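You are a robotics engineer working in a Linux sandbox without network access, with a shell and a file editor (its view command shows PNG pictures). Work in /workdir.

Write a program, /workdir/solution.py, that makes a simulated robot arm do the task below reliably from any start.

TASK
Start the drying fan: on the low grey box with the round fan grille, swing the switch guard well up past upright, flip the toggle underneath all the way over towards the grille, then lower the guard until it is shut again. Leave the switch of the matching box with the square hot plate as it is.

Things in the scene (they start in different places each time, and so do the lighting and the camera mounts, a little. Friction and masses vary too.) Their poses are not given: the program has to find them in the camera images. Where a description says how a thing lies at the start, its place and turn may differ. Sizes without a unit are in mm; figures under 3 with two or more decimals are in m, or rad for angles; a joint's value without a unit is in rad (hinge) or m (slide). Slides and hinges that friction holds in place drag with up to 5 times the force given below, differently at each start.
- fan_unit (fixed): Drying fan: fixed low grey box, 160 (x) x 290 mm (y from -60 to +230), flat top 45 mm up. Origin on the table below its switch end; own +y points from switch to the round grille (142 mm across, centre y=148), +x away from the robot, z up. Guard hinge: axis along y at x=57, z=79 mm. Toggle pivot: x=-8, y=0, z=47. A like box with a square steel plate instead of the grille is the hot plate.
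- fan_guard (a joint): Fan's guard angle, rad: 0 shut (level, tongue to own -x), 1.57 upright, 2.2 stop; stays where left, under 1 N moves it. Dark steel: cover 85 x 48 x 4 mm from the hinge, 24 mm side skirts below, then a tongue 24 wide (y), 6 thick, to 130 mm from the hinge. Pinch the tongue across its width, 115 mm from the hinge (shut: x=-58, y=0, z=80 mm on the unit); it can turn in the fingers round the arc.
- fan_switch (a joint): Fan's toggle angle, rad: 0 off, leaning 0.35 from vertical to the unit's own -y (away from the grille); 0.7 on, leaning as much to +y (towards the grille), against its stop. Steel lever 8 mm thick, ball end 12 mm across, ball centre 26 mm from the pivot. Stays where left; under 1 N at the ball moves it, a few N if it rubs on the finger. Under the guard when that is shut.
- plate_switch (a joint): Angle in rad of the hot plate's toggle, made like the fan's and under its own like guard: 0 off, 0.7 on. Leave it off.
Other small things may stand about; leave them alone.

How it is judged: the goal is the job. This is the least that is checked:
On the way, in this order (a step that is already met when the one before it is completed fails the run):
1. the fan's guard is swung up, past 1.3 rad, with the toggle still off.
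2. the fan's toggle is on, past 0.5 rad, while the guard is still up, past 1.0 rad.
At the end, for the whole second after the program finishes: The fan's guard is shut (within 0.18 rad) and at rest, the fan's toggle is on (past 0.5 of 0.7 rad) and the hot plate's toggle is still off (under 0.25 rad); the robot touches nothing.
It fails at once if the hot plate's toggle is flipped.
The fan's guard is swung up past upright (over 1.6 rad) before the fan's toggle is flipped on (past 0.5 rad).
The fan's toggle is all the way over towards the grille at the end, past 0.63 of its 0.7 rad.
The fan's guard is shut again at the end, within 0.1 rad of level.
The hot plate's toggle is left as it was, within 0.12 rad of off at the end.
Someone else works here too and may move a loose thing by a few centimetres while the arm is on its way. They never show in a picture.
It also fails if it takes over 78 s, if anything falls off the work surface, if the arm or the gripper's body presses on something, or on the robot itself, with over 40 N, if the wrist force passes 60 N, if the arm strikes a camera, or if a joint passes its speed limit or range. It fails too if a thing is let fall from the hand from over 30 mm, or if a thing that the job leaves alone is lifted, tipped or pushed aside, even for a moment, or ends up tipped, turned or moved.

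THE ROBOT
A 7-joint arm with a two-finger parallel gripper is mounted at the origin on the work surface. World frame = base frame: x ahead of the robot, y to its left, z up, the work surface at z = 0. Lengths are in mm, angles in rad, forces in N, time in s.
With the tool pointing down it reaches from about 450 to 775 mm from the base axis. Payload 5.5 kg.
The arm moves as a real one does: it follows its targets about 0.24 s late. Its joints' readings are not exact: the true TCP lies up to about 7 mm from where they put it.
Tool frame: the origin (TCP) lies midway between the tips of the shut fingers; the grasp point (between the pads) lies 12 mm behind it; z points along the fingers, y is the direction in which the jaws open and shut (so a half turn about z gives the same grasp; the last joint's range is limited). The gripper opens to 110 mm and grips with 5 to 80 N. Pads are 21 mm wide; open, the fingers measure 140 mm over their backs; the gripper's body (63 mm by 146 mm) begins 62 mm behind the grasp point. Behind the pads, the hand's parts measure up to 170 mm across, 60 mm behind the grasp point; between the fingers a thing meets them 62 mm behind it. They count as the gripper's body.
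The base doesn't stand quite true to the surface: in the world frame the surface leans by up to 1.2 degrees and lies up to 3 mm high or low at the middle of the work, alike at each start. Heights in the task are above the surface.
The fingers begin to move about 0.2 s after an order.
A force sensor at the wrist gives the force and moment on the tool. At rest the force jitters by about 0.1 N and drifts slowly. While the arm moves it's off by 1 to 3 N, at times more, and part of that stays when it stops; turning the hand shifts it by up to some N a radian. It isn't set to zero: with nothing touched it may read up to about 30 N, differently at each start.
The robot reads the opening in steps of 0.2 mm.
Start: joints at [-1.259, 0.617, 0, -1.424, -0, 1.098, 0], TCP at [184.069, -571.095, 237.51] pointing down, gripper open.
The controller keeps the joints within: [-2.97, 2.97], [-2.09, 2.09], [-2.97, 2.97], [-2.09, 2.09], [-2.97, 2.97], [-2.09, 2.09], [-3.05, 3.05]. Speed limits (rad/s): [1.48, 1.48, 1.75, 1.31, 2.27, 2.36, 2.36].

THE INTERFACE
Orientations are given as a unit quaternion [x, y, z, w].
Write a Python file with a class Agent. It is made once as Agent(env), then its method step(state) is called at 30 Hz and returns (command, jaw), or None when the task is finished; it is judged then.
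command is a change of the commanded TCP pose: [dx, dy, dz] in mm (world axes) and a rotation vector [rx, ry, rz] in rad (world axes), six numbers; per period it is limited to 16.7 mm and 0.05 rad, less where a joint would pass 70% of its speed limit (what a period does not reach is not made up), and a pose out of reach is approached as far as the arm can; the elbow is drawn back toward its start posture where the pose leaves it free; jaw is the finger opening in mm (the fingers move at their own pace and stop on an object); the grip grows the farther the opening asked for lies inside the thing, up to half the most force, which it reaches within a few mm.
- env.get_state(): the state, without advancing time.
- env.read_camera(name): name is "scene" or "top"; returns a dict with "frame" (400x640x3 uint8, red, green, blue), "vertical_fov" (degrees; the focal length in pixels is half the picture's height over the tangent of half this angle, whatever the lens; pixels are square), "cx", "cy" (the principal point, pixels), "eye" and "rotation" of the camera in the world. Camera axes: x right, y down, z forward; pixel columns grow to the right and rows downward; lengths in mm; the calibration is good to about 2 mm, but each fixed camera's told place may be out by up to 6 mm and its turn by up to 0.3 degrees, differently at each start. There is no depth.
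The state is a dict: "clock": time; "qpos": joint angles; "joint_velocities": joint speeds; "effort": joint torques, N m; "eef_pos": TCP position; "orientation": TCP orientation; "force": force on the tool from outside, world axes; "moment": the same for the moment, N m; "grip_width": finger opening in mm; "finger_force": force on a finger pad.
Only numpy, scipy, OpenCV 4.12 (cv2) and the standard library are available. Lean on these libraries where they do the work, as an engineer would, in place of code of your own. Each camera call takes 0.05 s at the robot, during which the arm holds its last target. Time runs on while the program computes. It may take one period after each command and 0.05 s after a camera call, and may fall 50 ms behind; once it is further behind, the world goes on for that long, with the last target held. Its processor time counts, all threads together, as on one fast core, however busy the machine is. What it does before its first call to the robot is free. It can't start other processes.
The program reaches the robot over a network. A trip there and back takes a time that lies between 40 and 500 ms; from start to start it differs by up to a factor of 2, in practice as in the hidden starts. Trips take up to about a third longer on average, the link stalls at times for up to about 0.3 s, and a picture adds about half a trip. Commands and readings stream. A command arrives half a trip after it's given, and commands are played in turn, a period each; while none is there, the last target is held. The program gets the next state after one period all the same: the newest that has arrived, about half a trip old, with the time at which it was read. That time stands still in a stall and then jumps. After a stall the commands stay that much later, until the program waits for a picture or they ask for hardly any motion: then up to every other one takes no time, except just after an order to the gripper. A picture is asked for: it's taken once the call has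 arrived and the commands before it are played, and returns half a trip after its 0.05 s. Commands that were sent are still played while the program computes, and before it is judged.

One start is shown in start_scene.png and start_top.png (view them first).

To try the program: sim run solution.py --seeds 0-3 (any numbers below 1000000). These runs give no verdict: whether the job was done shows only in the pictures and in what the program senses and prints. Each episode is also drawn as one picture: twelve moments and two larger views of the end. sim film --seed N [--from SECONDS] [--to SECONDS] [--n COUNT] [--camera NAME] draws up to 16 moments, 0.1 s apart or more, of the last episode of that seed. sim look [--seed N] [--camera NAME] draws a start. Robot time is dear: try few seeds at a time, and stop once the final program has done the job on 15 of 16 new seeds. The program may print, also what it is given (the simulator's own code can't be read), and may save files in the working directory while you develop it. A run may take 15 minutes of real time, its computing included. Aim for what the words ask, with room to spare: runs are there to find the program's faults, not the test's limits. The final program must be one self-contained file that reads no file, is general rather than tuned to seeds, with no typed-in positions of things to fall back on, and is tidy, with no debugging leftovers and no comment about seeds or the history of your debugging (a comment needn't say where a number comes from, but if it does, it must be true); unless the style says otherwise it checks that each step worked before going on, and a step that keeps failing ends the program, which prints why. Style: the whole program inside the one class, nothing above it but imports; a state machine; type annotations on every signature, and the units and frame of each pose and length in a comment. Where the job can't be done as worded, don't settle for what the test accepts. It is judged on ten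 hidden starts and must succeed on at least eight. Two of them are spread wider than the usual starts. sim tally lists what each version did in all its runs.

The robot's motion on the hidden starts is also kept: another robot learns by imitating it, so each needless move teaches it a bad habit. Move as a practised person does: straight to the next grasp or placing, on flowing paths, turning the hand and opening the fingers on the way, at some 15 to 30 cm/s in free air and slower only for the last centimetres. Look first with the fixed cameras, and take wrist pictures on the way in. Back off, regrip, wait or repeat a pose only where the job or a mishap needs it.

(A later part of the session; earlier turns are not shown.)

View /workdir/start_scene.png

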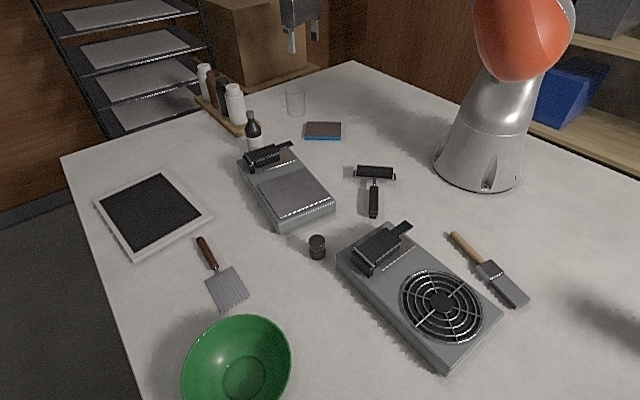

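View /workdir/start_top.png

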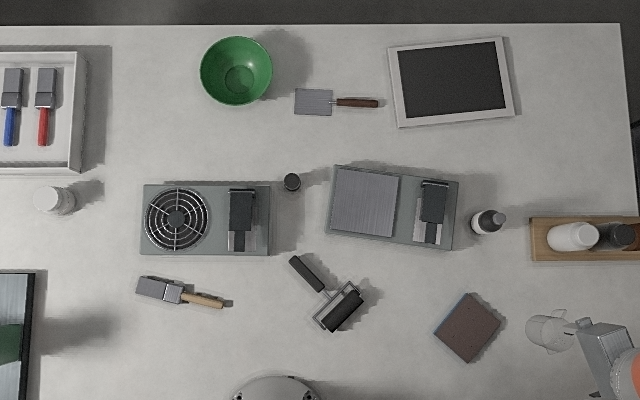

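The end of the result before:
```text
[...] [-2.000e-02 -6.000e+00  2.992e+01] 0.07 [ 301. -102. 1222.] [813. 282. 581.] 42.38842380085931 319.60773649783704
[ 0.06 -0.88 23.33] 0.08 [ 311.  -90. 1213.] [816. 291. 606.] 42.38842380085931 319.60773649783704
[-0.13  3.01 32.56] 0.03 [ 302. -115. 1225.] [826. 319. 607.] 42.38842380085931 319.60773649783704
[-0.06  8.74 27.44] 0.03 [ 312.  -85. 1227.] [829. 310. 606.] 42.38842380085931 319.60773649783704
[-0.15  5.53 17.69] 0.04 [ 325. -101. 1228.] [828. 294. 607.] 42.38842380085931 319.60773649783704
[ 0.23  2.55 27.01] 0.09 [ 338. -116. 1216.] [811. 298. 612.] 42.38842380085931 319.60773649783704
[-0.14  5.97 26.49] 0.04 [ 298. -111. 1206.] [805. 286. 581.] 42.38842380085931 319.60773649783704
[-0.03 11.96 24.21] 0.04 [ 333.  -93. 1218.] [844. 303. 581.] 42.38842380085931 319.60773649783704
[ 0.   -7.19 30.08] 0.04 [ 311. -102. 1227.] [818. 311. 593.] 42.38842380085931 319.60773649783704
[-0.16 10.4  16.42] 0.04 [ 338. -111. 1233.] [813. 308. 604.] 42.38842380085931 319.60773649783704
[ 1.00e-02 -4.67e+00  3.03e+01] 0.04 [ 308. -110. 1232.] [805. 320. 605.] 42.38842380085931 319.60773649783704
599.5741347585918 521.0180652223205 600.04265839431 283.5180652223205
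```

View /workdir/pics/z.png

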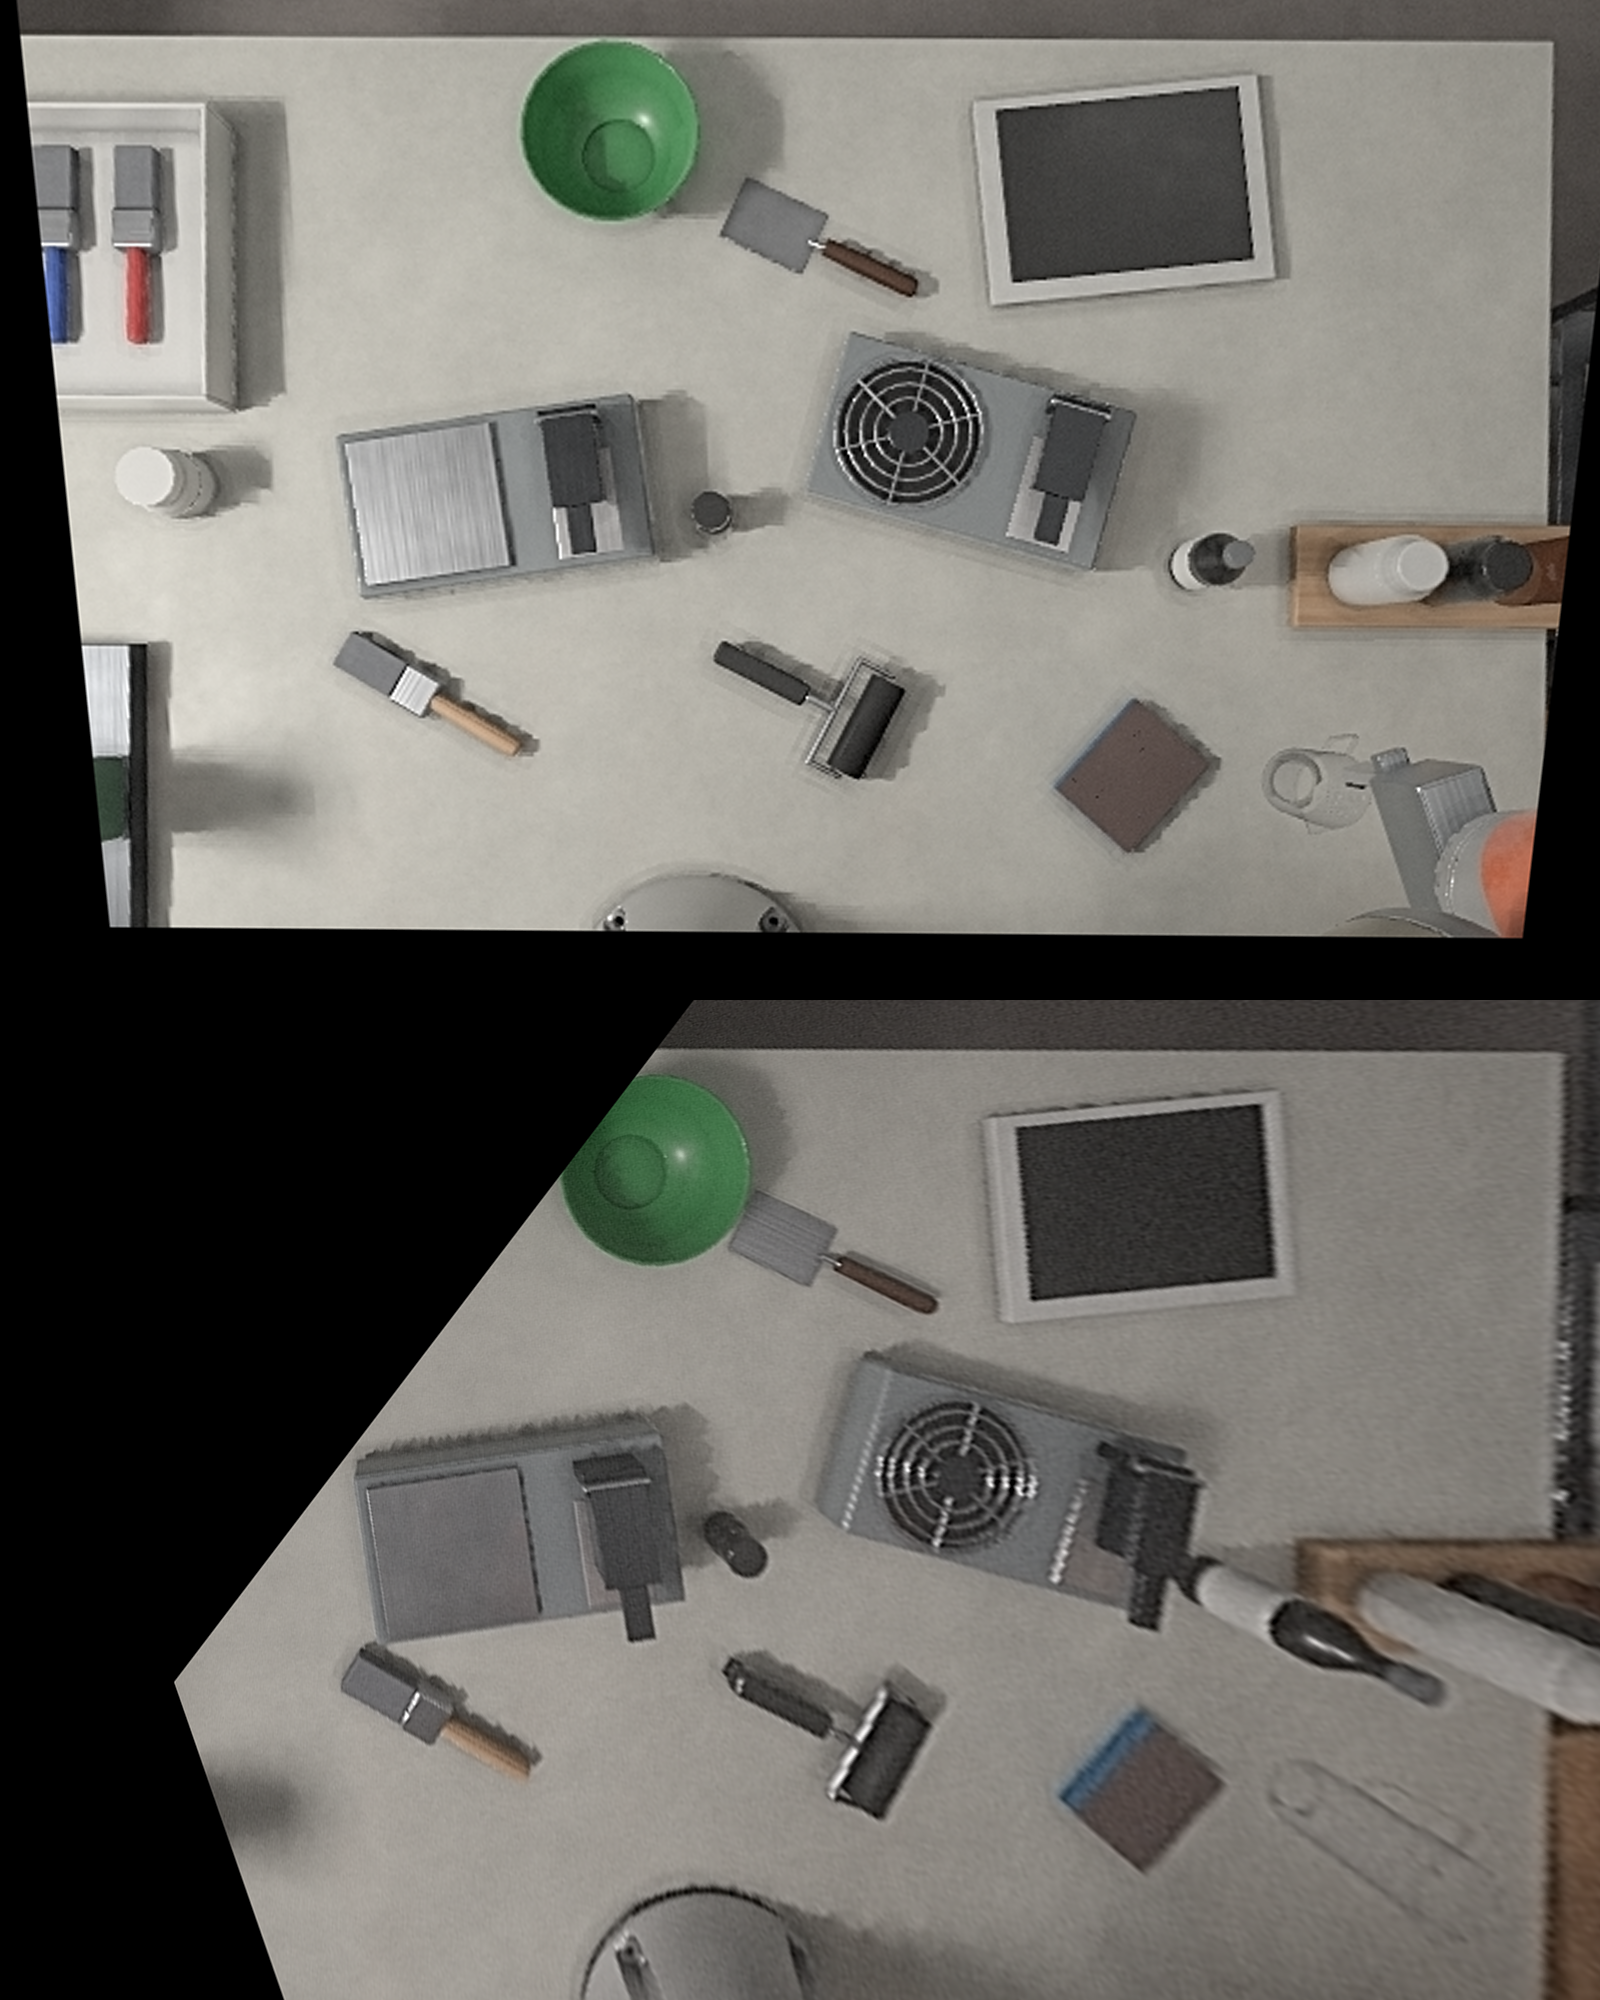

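```bash
cd /workdir; cat > a2.py <<'E'
import pickle,glob,cv2,numpy as np
from scipy.spatial.transform import Rotation as R
from scipy import ndimage as ni, optimize as op
D=[pickle.load(open(f,'rb')) for f in sorted(glob.glob('data/p*.pkl'))]
def samp(c,P,g=None):
    P=(P-c['eye'])@R.from_quat(c['rotation']).as_matrix()
    f=200/np.tan(np.radians(c['vertical_fov']/2))
    if g is None: g=c['frame'].mean(2).astype('f4')
    return cv2.remap(g,(f*P[...,0]/P[...,2]+c['cx']).astype('f4'),(f*P[...,1]/P[...,2]+c['cy']).astype('f4'),cv2.INTER_CUBIC)
def grid(xs,ys,z):
    X,Y=np.meshgrid(xs,ys,indexing='ij'); return np.stack([X,Y,0*X+z],-1)
out=[];prof=[]
for d in D:
    c=d['top']; xs=np.arange(200,900,2.);ys=np.arange(-700,700,2.)
    im=samp(c,grid(xs,ys,52)); hp=np.clip(im-cv2.GaussianBlur(im,(0,0),2),-25,25)
    u=np.arange(-72,73,2.); r=np.hypot(*np.meshgrid(u,u))
    T=sum(np.exp(-(r-k)**2/8) for k in (28,41,54,66)).astype('f4');T-=cv2.GaussianBlur(T,(0,0),2)
    m=cv2.matchTemplate(hp,T,cv2.TM_CCOEFF_NORMED); i,j=np.unravel_index(m.argmax(),m.shape)
    cx,cy=xs[i+36],ys[j+36]
    rr=np.arange(0,85,.5)[:,None];a=np.radians(np.arange(360))[None]
    pol=lambda p:samp(c,np.stack([p[0]+rr*np.cos(a),p[1]+rr*np.sin(a),52+0*rr*a],-1))
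    s=op.minimize(lambda p:-np.diff(pol([cx+p[0],cy+p[1]]).mean(1)[45:125]).std(),[0,0],method='Nelder-Mead',options=dict(initial_simplex=[[0,0],[1,0],[0,1]])).x
    cx+=s[0];cy+=s[1];P=pol([cx,cy]);prof.append(P.mean(1))
    sp=P[40:130].mean(0).reshape(6,60).mean(0);yaw=(sp.argmax()+30)%60-30
    if samp(c,np.array([[[cx+148*np.sin(np.radians(yaw)),cy-148*np.cos(np.radians(yaw)),82]]]))[0,0]>110: print('?')
    print(m.max().round(2),round(cx,1),round(cy,1),yaw)
    G=grid(np.arange(100,-100,-.5),np.arange(250,-80,-.5),52)-[0,148,0]
    out.append(samp(c,G@R.from_euler('z',yaw,degrees=True).as_matrix().T+[cx,cy,0]))
p=np.mean(prof,0);print([(k/2,round(p[k])) for k in range(1,169) if p[k]>p[k-1] and p[k]>p[k+1]])
cv2.imwrite('pics/z.png',np.vstack([np.hstack(out[i:i+3]) for i in range(0,12,3)])*1.3)
E
python3 a2.py
```

View /workdir/pics/z.png

```text
0.19 554.7 -196.9 -24
0.18 531.7 267.1 -6
0.18 566.6 302.0 -7
0.18 608.2 -145.6 -15
0.21 534.8 -67.3 -8
?
0.16 348.3 345.0 -21
0.18 448.7 -168.3 11
0.18 548.3 -83.1 -17
0.2 426.8 -256.5 -26
?
0.17 442.9 406.2 16
0.17 477.6 -165.7 -23
0.19 483.5 -221.5 -19
[(4.0, 72), (11.5, 79), (16.5, 62), (25.0, 94), (30.5, 61), (39.0, 111), (45.0, 62), (52.5, 111), (66.5, 105), (78.0, 130)]
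[ WARN:0@16.037] global loadsave.cpp:1063 imwrite_ Unsupported depth image for selected encoder is fallbacked to CV_8U.
```

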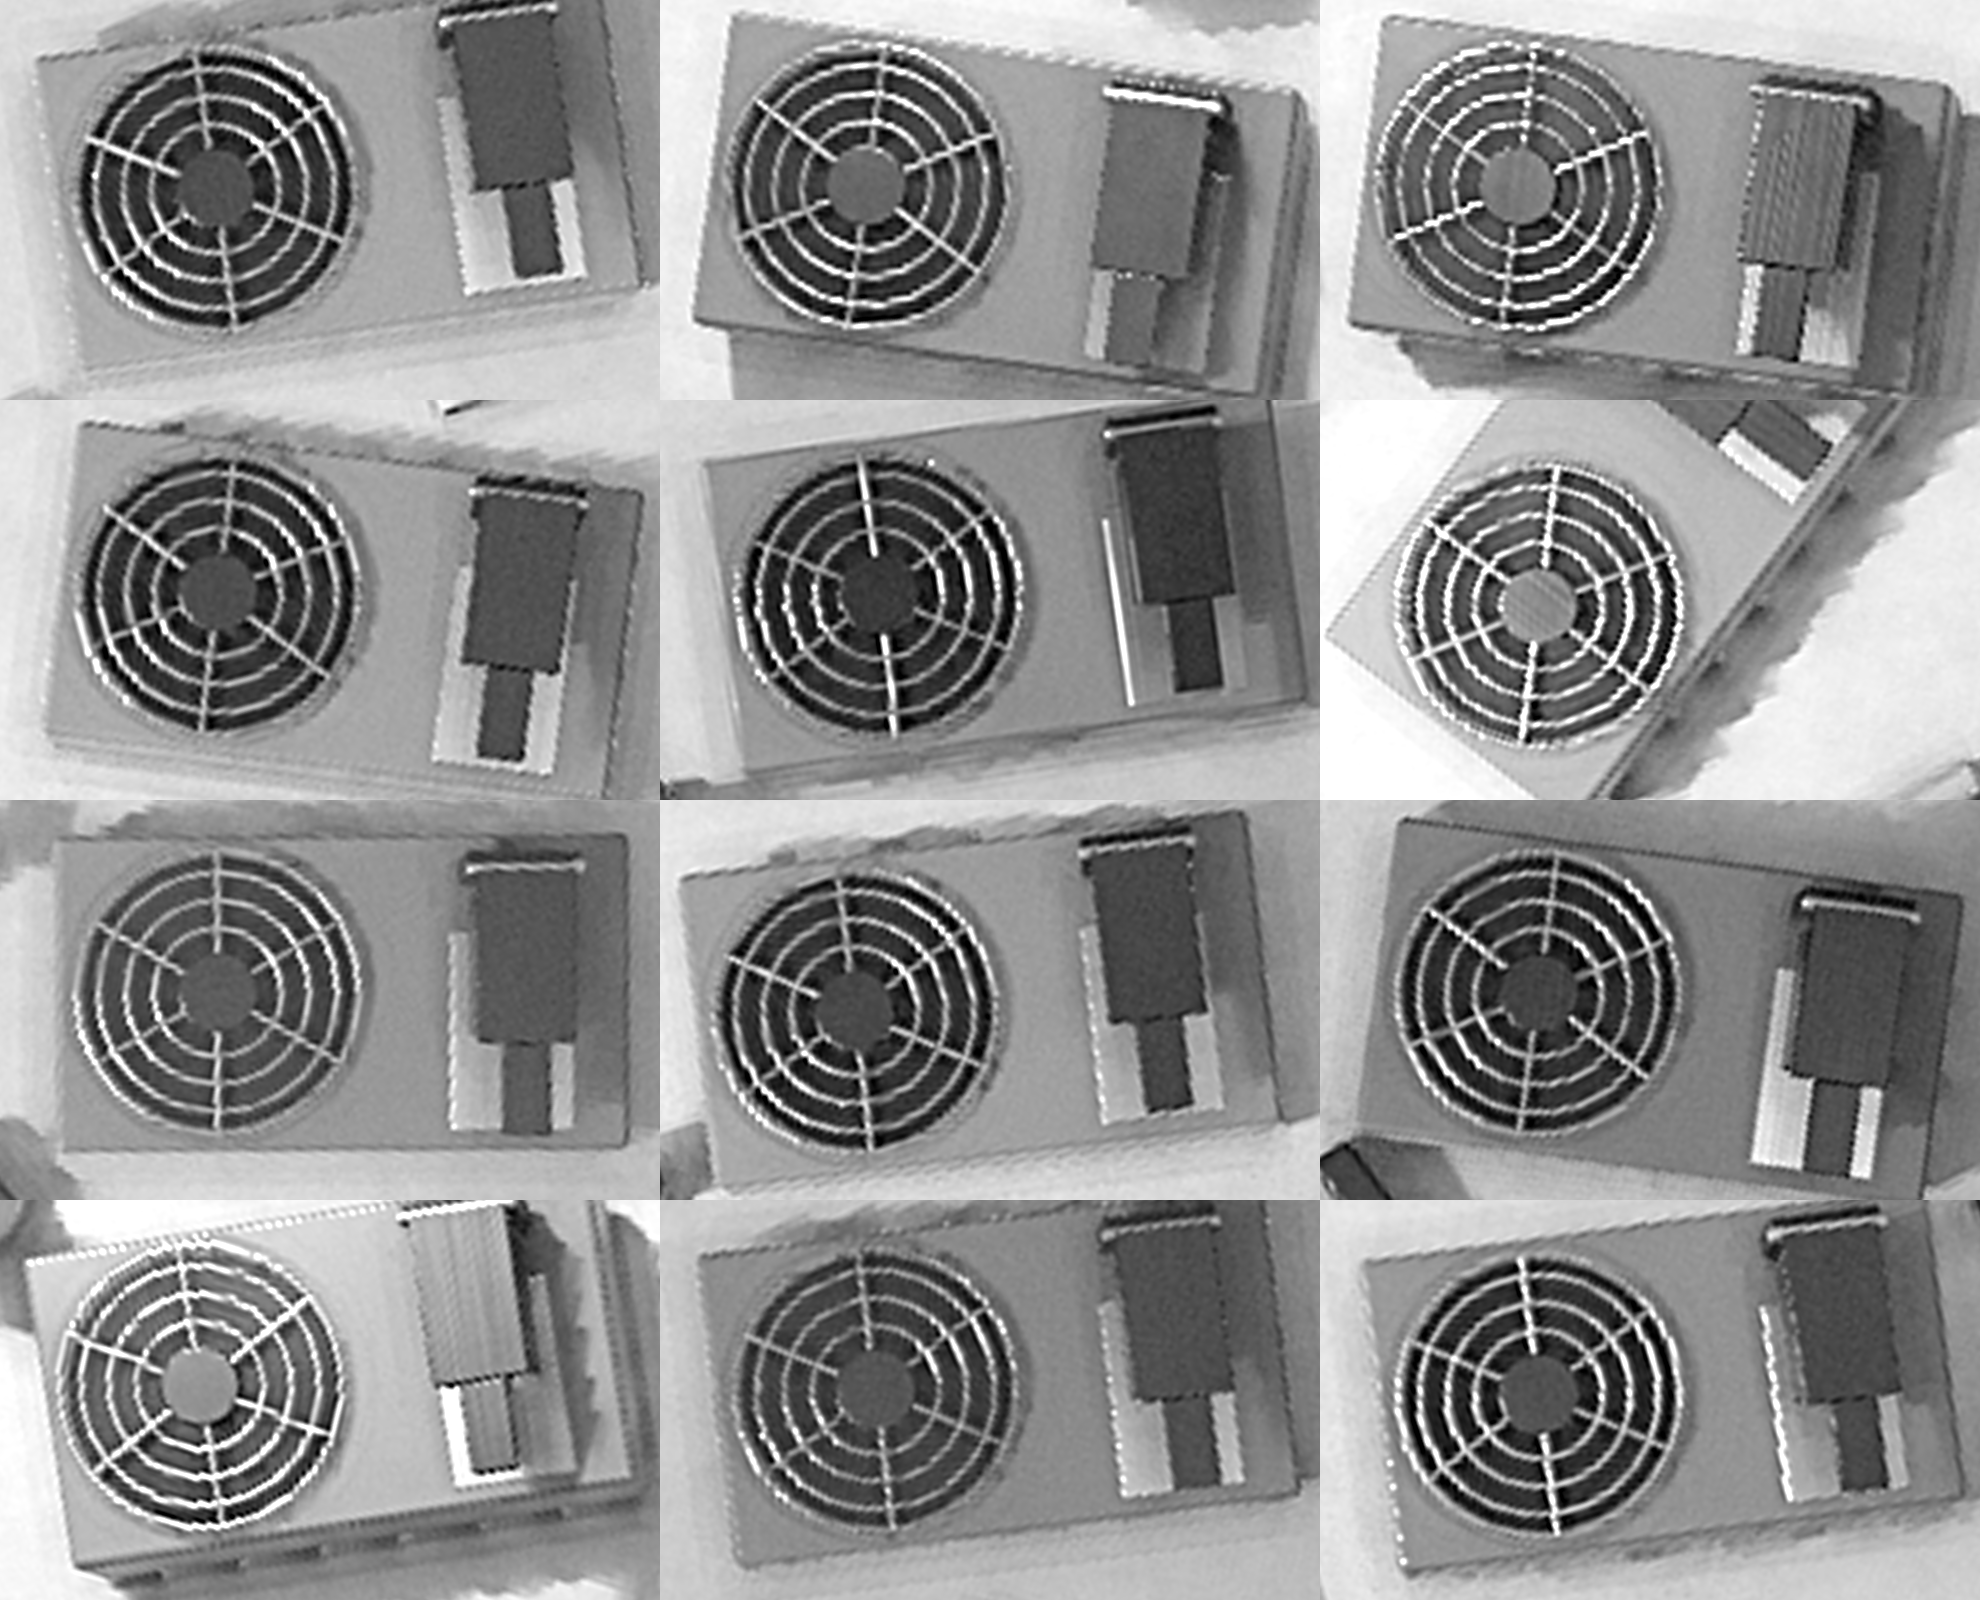

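```bash
cd /workdir; cat > a3.py <<'E'
import pickle,glob,cv2,numpy as np,time
from scipy.spatial.transform import Rotation as R
from scipy import ndimage as ni, optimize as op
D=[pickle.load(open(f,'rb')) for f in sorted(glob.glob('data/p*.pkl'))]
def prep(c):
    c['R']=R.from_quat(c['rotation']).as_matrix(); c['f']=200/np.tan(np.radians(c['vertical_fov']/2))
    g=np.log(c['frame'].mean(2).astype('f4')+20); c['g']=cv2.GaussianBlur(g,(0,0),0.6)
def proj(c,P):
    P=(P-c['eye'])@c['R']; return c['f']*P[...,:2]/P[...,2:]+[c['cx'],c['cy']]
def samp(c,P):
    u=proj(c,P); return ni.map_coordinates(c['g'],[u[...,1],u[...,0]],order=1,cval=np.nan)
def W(p,P):
    cs,sn=np.cos(p[3]),np.sin(p[3]); return P@np.array([[cs,sn,0],[-sn,cs,0],[0,0,1]])+p[:3]
def model(zg=52,zc=82,zt=83,rings=(25,39,53,67),gy=148):
    P=[];N=[]
    for r in rings:
        for a in np.arange(0,360,10)+5:
            n=np.array([np.cos(np.radians(a)),np.sin(np.radians(a)),0]);P.append(r*n+[0,gy,zg]);N.append(n)
    for a in np.radians(np.arange(0,360,60)):
        for r in (30,32,34,44,46,48,58,60,62):
            P.append([r*np.cos(a),gy+r*np.sin(a),zg+1]);N.append([-np.sin(a),np.cos(a),0])
    segs=[((-80,-60),(80,-60),45),((-80,230),(80,230),45),((-80,-60),(-80,230),45),((80,-60),(80,230),45),
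     ((-28,-24),(50,-24),zc),((-28,24),(50,24),zc),((-28,-24),(-28,-12),zc),((-28,24),(-28,12),zc),
     ((-73,-12),(-28,-12),zt),((-73,12),(-28,12),zt),((-73,-12),(-73,12),zt)]
    E=[];M=[]
    for a,b,z in segs:
        a=np.array([*a,z],float);b=np.array([*b,z],float);t=(b-a)/np.linalg.norm(b-a)
        n=int(np.linalg.norm(b-a)/(12 if z==45 else 3))
        for s in (np.arange(n)+.5)/n: E.append(a+s*(b-a));M.append([-t[1],t[0],0])
    return [np.array(x,float) for x in (P,N,E,M)]
def score(c,p,m):
    P,N,E,M=m
    a=samp(c,W(p,np.stack([P,P+4*N,P-4*N]))); r=np.clip(a[0]-(a[1]+a[2])/2,-.4,.4)
    b=samp(c,W(p,np.stack([E+2*M,E-2*M]))); e=np.tanh(np.abs(b[0]-b[1])/.5)*.5
    return np.nansum(r)+np.nansum(e)
def refine(c,p,m):
    f=lambda v:-score(c,p+[v[0],v[1],0,v[2]/100],m)
    s=op.minimize(f,[0,0,0],method='Nelder-Mead',options=dict(initial_simplex=np.vstack([np.zeros(3),1.5*np.eye(3)]),xatol=.05,fatol=.05))
    return p+[s.x[0],s.x[1],0,s.x[2]/100],-s.fun
def grid(xs,ys,z):
    X,Y=np.meshgrid(xs,ys,indexing='ij'); return np.stack([X,Y,0*X+z],-1)
def find(d,m):
    c=d['top']; xs=np.arange(100,950,2.);ys=np.arange(-700,700,2.)
    im=np.nan_to_num(samp(c,grid(xs,ys,52)),nan=5).astype('f4'); hp=np.clip(im-cv2.GaussianBlur(im,(0,0),2),-.25,.25)
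    u=np.arange(-72,73,2.); r=np.hypot(*np.meshgrid(u,u))
    T=sum(np.exp(-(r-k)**2/8) for k in (25,39,53,67)).astype('f4');T-=cv2.GaussianBlur(T,(0,0),2)
    mm=cv2.matchTemplate(hp,T,cv2.TM_CCORR); i,j=np.unravel_index(mm.argmax(),mm.shape)
    cx,cy=xs[i+36],ys[j+36]
    best=mm.max();mm[max(i-30,0):i+30,max(j-30,0):j+30]=0
    ps=[np.array([cx+148*np.sin(a),cy-148*np.cos(a),0,a]) for a in np.radians(np.arange(-180,180,1.))]
    sc=np.array([score(c,p,m) for p in ps]); k=sc.argmax(); sec=np.roll(sc,-k)[10:-10].max()
    p,s=refine(c,ps[k],m)
    c=d['scene']
    ps=[p+[a,b,0,0] for a in range(-24,25,3) for b in range(-24,25,3)]
    q,t=refine(c,max(ps,key=lambda p:score(c,p,m)),m)
    return p,s,q,t,(best,mm.max(),sc.max(),sec)
if __name__=='__main__':
    m=model();out=[];res=[]
    for d in D:
        prep(d['top']);prep(d['scene']);t0=time.time()
        p,s,q,t,x=find(d,m);res.append((p,q))
        print(p.round(2),round(s),(q-p)[:2].round(1),np.degrees(q-p)[3].round(2),round(t),np.round(x,1),round(time.time()-t0,2))
        for c,pp in((d['top'],p),(d['scene'],q)):
            u=proj(c,W(pp,np.vstack([m[0],m[2]])));ce=u.mean(0);k=3.5 if c is d['top'] else 2.5
            A=np.array([[k,0,250-k*ce[0]],[0,k,165-k*ce[1]]]);im=cv2.warpAffine(c['frame'][:,:,::-1],A,(500,330),flags=cv2.INTER_CUBIC)
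            for v in u*k+A[:,2]: cv2.circle(im,tuple(np.round(v).astype(int).tolist()),1,(0,0,255),-1)
            out.append(im)
    cv2.imwrite('pics/z.png',np.vstack([np.hstack(out[i:i+4]) for i in range(0,24,4)]))
    for name,vals in (('zg',(48,50,52,54,56,58)),('zc',(79,81,83,85)),('zt',(79,81,83,85)),('rings',[np.array((25,39,53,67))+e for e in(-1,-.5,0,.5)])):
        for v in vals:
            m=model(**{name:v});print(name,v,[round(sum(refine(d[c],r[i],m)[1] for d,r in zip(D,res))) for i,c in enumerate(('top','scene'))])
E
python3 a3.py
```

View /workdir/pics/z.png

```text
[ 5.2648e+02 -3.4445e+02  0.0000e+00 -1.7000e-01] 45 [ -1.7 -15.5] -1.23 37 [64.5 15.  43.4 37.2] 0.37
[ 5.1127e+02  1.1625e+02  0.0000e+00 -1.3000e-01] 42 [24.  -4.8] 0.09 32 [58.5 17.7 38.8 38.3] 0.32
[ 5.1735e+02  1.6224e+02  0.0000e+00 -3.4000e-01] 41 [ 6.3 -5.8] 0.12 27 [52.  18.5 35.5 34.2] 0.34
[ 5.4860e+02 -2.9223e+02  0.0000e+00 -4.7000e-01] 45 [ 2.8 -0.9] 0.13 36 [61.2 14.7 42.  33.8] 0.32
[ 5.2115e+02 -2.2908e+02  0.0000e+00 -1.1000e-01] 39 [4.2 8.3] 1.51 47 [63.2 15.1 34.8 33.5] 0.36
[434.96 216.6    0.     0.68] 37 [11.6 18.2] 0.08 37 [59.2 14.3 36.7 35.8] 0.31
[ 4.9611e+02 -3.0834e+02  0.0000e+00  3.3000e-01] 34 [ 8.5 -9.4] 0.66 45 [54.8 18.4 33.1 31.7] 0.33
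[ 5.1305e+02 -2.2546e+02  0.0000e+00 -2.6000e-01] 46 [ 0.6 -0.6] 2.49 53 [62.  17.1 37.9 31.1] 0.37
[ 335.33 -386.08    0.     -0.7 ] 44 [9.  6.1] 0.51 35 [64.7 16.  43.2 38.4] 0.33
[4.9529e+02 2.6446e+02 0.0000e+00 3.5000e-01] 43 [3.1 6.8] 0.17 48 [53.  16.2 41.3 40.7] 0.33
[ 4.3250e+02 -3.1749e+02  0.0000e+00 -3.7000e-01] 41 [-1.5  6.9] -1.7 32 [51.4 13.8 36.4 29.7] 0.35
[ 4.4167e+02 -3.6246e+02  0.0000e+00 -3.0000e-01] 40 [ 16.1 -20.1] 4.04 53 [64.7 16.  37.6 33. ] 0.34
zg 48 [509, 496]
zg 50 [507, 495]
zg 52 [498, 488]
zg 54 [493, 478]
zg 56 [484, 454]
zg 58 [475, 451]
zc 79 [498, 485]
zc 81 [500, 489]
zc 83 [499, 482]
zc 85 [499, 465]
zt 79 [493, 459]
zt 81 [496, 479]
zt 83 [498, 488]
zt 85 [500, 495]
rings [24 38 52 66] [488, 507]
rings [24.5 38.5 52.5 66.5] [502, 495]
rings [25 39 53 67] [498, 488]
rings [25.5 39.5 53.5 67.5] [483, 463]
```

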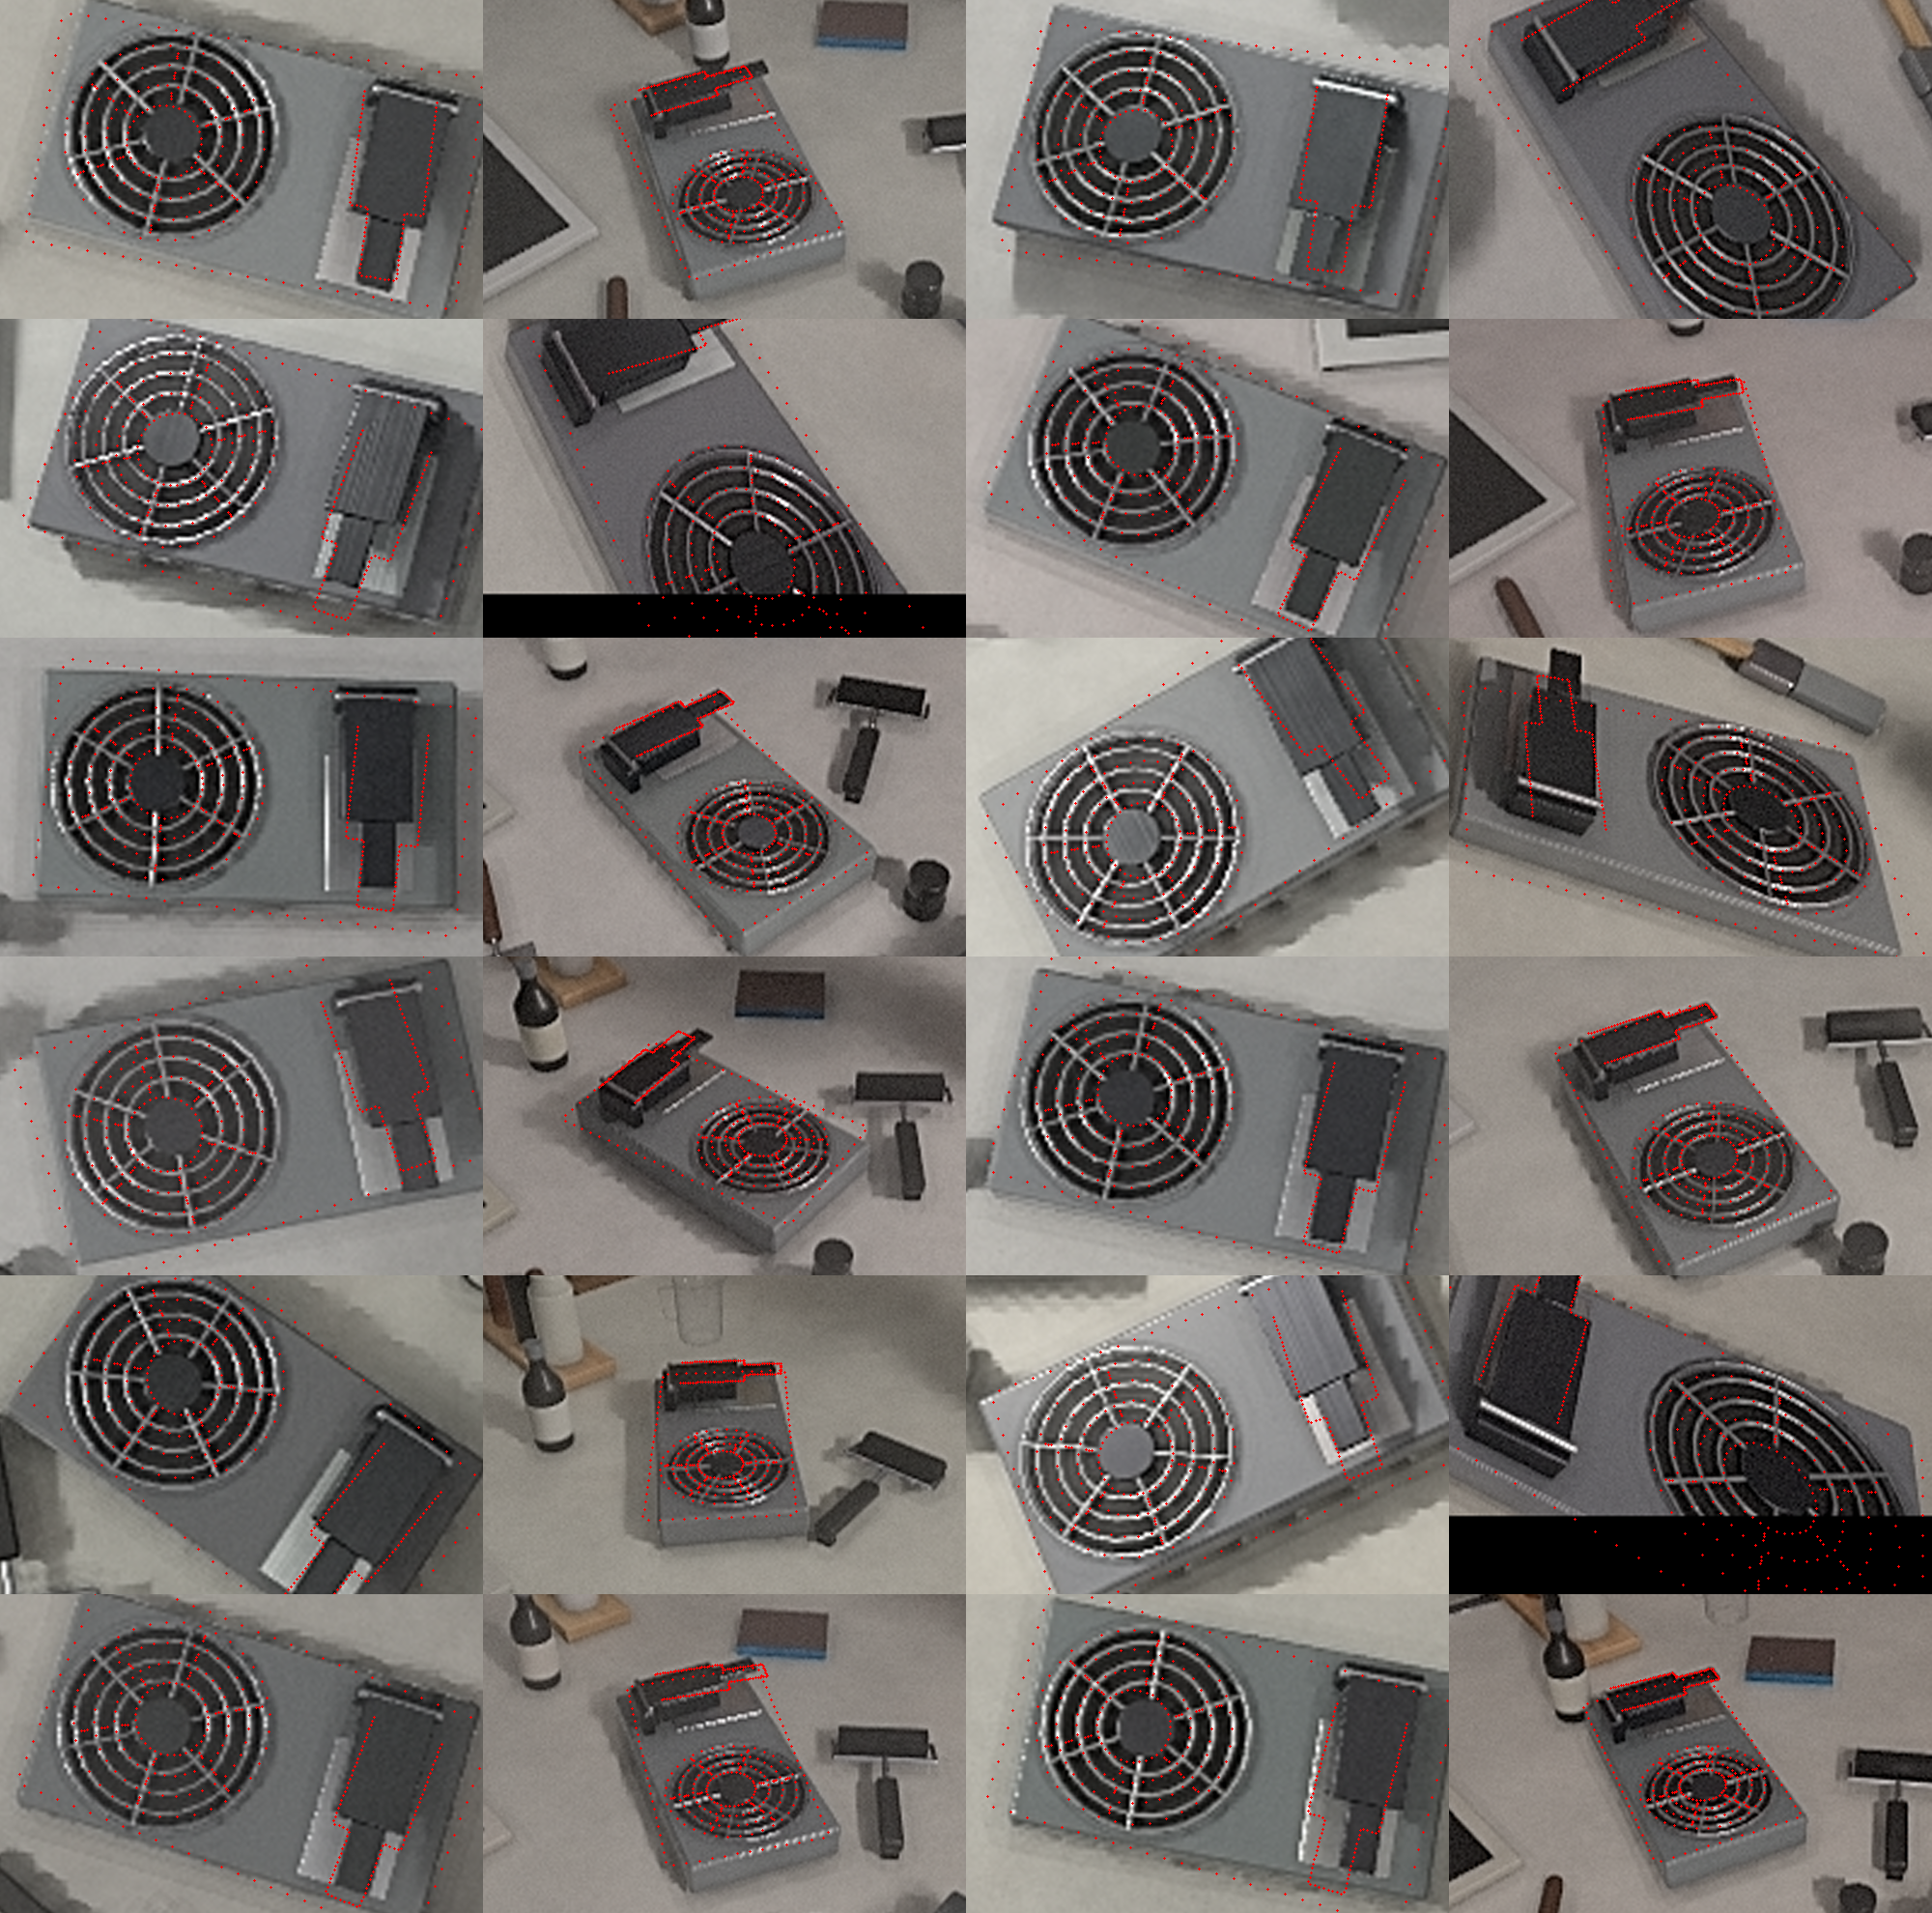

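```bash
cd /workdir; cat > a4.py <<'E'
from a3 import *
m=model();prof=[]
for d in D[:8]:
    prep(d['top']);prep(d['scene']);p=find(d,m)[0];c=d['top'];g=W(p,np.array([0,148,52.]))
    rr=np.arange(0,85,.5)[:,None];a=np.radians(np.arange(0,360,5))[None]
    pol=lambda p:samp(c,np.stack([p[0]+rr*np.cos(a),p[1]+rr*np.sin(a),52+0*rr*a],-1)).mean(1)
    b=max([g[:2]+[i,j] for i in range(-12,13) for j in range(-12,13)],key=lambda x:np.diff(pol(x)[45:135]).std())
    p=pol(b);prof.append(p);print(b-g[:2],[k/2 for k in range(40,169) if p[k]>p[k-1] and p[k]>p[k+1]])
print(np.mean(prof,0)[::2].round(2))
E
python3 a4.py
```

```text
[ 6. -6.] [32.0, 46.0, 59.5, 71.5]
[8. 2.] [32.0, 38.5, 46.0, 52.5, 59.5, 71.0]
[8. 2.] [24.5, 32.0, 38.5, 46.0, 53.0, 59.5, 71.5]
[-5.  7.] [31.5, 45.5, 59.5, 71.5]
[0. 7.] [32.0, 46.0, 59.5, 71.5]
[2. 8.] [23.5, 32.0, 38.5, 45.5, 53.0, 59.5, 71.0, 84.0]
[ 6. -6.] [32.0, 45.5, 59.5, 71.0]
[-6.  5.] [32.0, 45.5, 59.5, 71.5]
[4.5  4.5  4.5  4.5  4.49 4.49 4.49 4.49 4.5  4.5  4.5  4.5  4.5  4.5
 4.5  4.5  4.5  4.49 4.46 4.4  4.33 4.27 4.23 4.21 4.19 4.17 4.16 4.18
 4.24 4.37 4.56 4.73 4.79 4.7  4.53 4.37 4.27 4.23 4.21 4.21 4.21 4.23
 4.29 4.42 4.6  4.76 4.8  4.7  4.52 4.36 4.27 4.22 4.21 4.21 4.22 4.24
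 4.32 4.45 4.63 4.77 4.78 4.64 4.42 4.23 4.11 4.09 4.16 4.32 4.53 4.73
 4.87 4.94 4.93 4.9  4.87 4.86 4.87 4.89 4.92 4.95 4.97 4.99 5.   5.01
 5.01]
```

```bash
cd /workdir; sed -i 's/25,39,53,67/32,45.7,59.4,71/g; s/(30,32,34,44,46,48,58,60,62)/(23,25,27,37,39,41,51,53,55,65)/' a3.py; sed -i 's/^import pickle/import numpy;numpy.set_printoptions(suppress=True)\nimport pickle/' a3.py; python3 a3.py
```

View /workdir/pics/z.png

```text
[ 518.33 -347.41    0.     -0.27] 116 [-11.5  -3.8] -0.52 69 [185.5  14.5 113.7  88.3] 0.4
[503.14 121.89   0.    -0.24] 114 [ 7.9 -8.6] -0.26 103 [152.8  15.6 106.2  78.2] 0.54
[537.76 161.18   0.    -0.25] 106 [ 2.6 -1.8] 1.08 67 [137.8  14.6 102.8  81.1] 0.52
[ 554.96 -290.44    0.     -0.38] 122 [ 3.1 -1.5] 0.37 79 [171.4  15.5 119.3  86.9] 0.54
[ 535.11 -223.96    0.     -0.01] 119 [-7.1  7.1] -0.47 99 [165.7  14.2 117.   87.2] 0.5
[420.21 213.04   0.     0.55] 111 [3.4 5.2] -0.24 115 [143.4  16.6 103.3  82.6] 0.57
[ 482.77 -319.43    0.      0.2 ] 109 [5.6 3.2] -0.17 93 [156.9  13.6 108.8  88. ] 0.33
[ 518.57 -222.98    0.     -0.18] 127 [-3.4  3.7] -0.66 88 [171.   13.5 121.4  83.7] 0.35
[ 344.98 -386.96    0.     -0.59] 125 [5.5 4.3] -0.14 71 [178.8  19.5 122.3  88.6] 0.44
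[510.97 276.11   0.     0.43] 107 [-9.1  1.2] 0.31 86 [149.7  16.1 101.   82.7] 0.49
[ 440.82 -315.82    0.     -0.27] 107 [0.8 5.7] -0.59 58 [136.8  12.5 101.6  76.9] 0.39
[ 454.48 -375.5     0.     -0.19] 116 [6.2 0.3] -0.14 91 [196.8  15.3 113.3  87.7] 0.58
zg 48 [1387, 1064]
zg 50 [1387, 1045]
zg 52 [1381, 1019]
zg 54 [1370, 973]
zg 56 [1356, 916]
zg 58 [1340, 858]
zc 79 [1370, 971]
zc 81 [1377, 1003]
zc 83 [1384, 1036]
zc 85 [1388, 1044]
zt 79 [1371, 982]
zt 81 [1377, 1004]
zt 83 [1381, 1019]
zt 85 [1382, 1039]
rings [31.  44.7 58.4 70. ] [1343, 1021]
rings [31.5 45.2 58.9 70.5] [1378, 1032]
rings [32.  45.7 59.4 71. ] [1381, 1019]
rings [32.5 46.2 59.9 71.5] [1359, 983]
```

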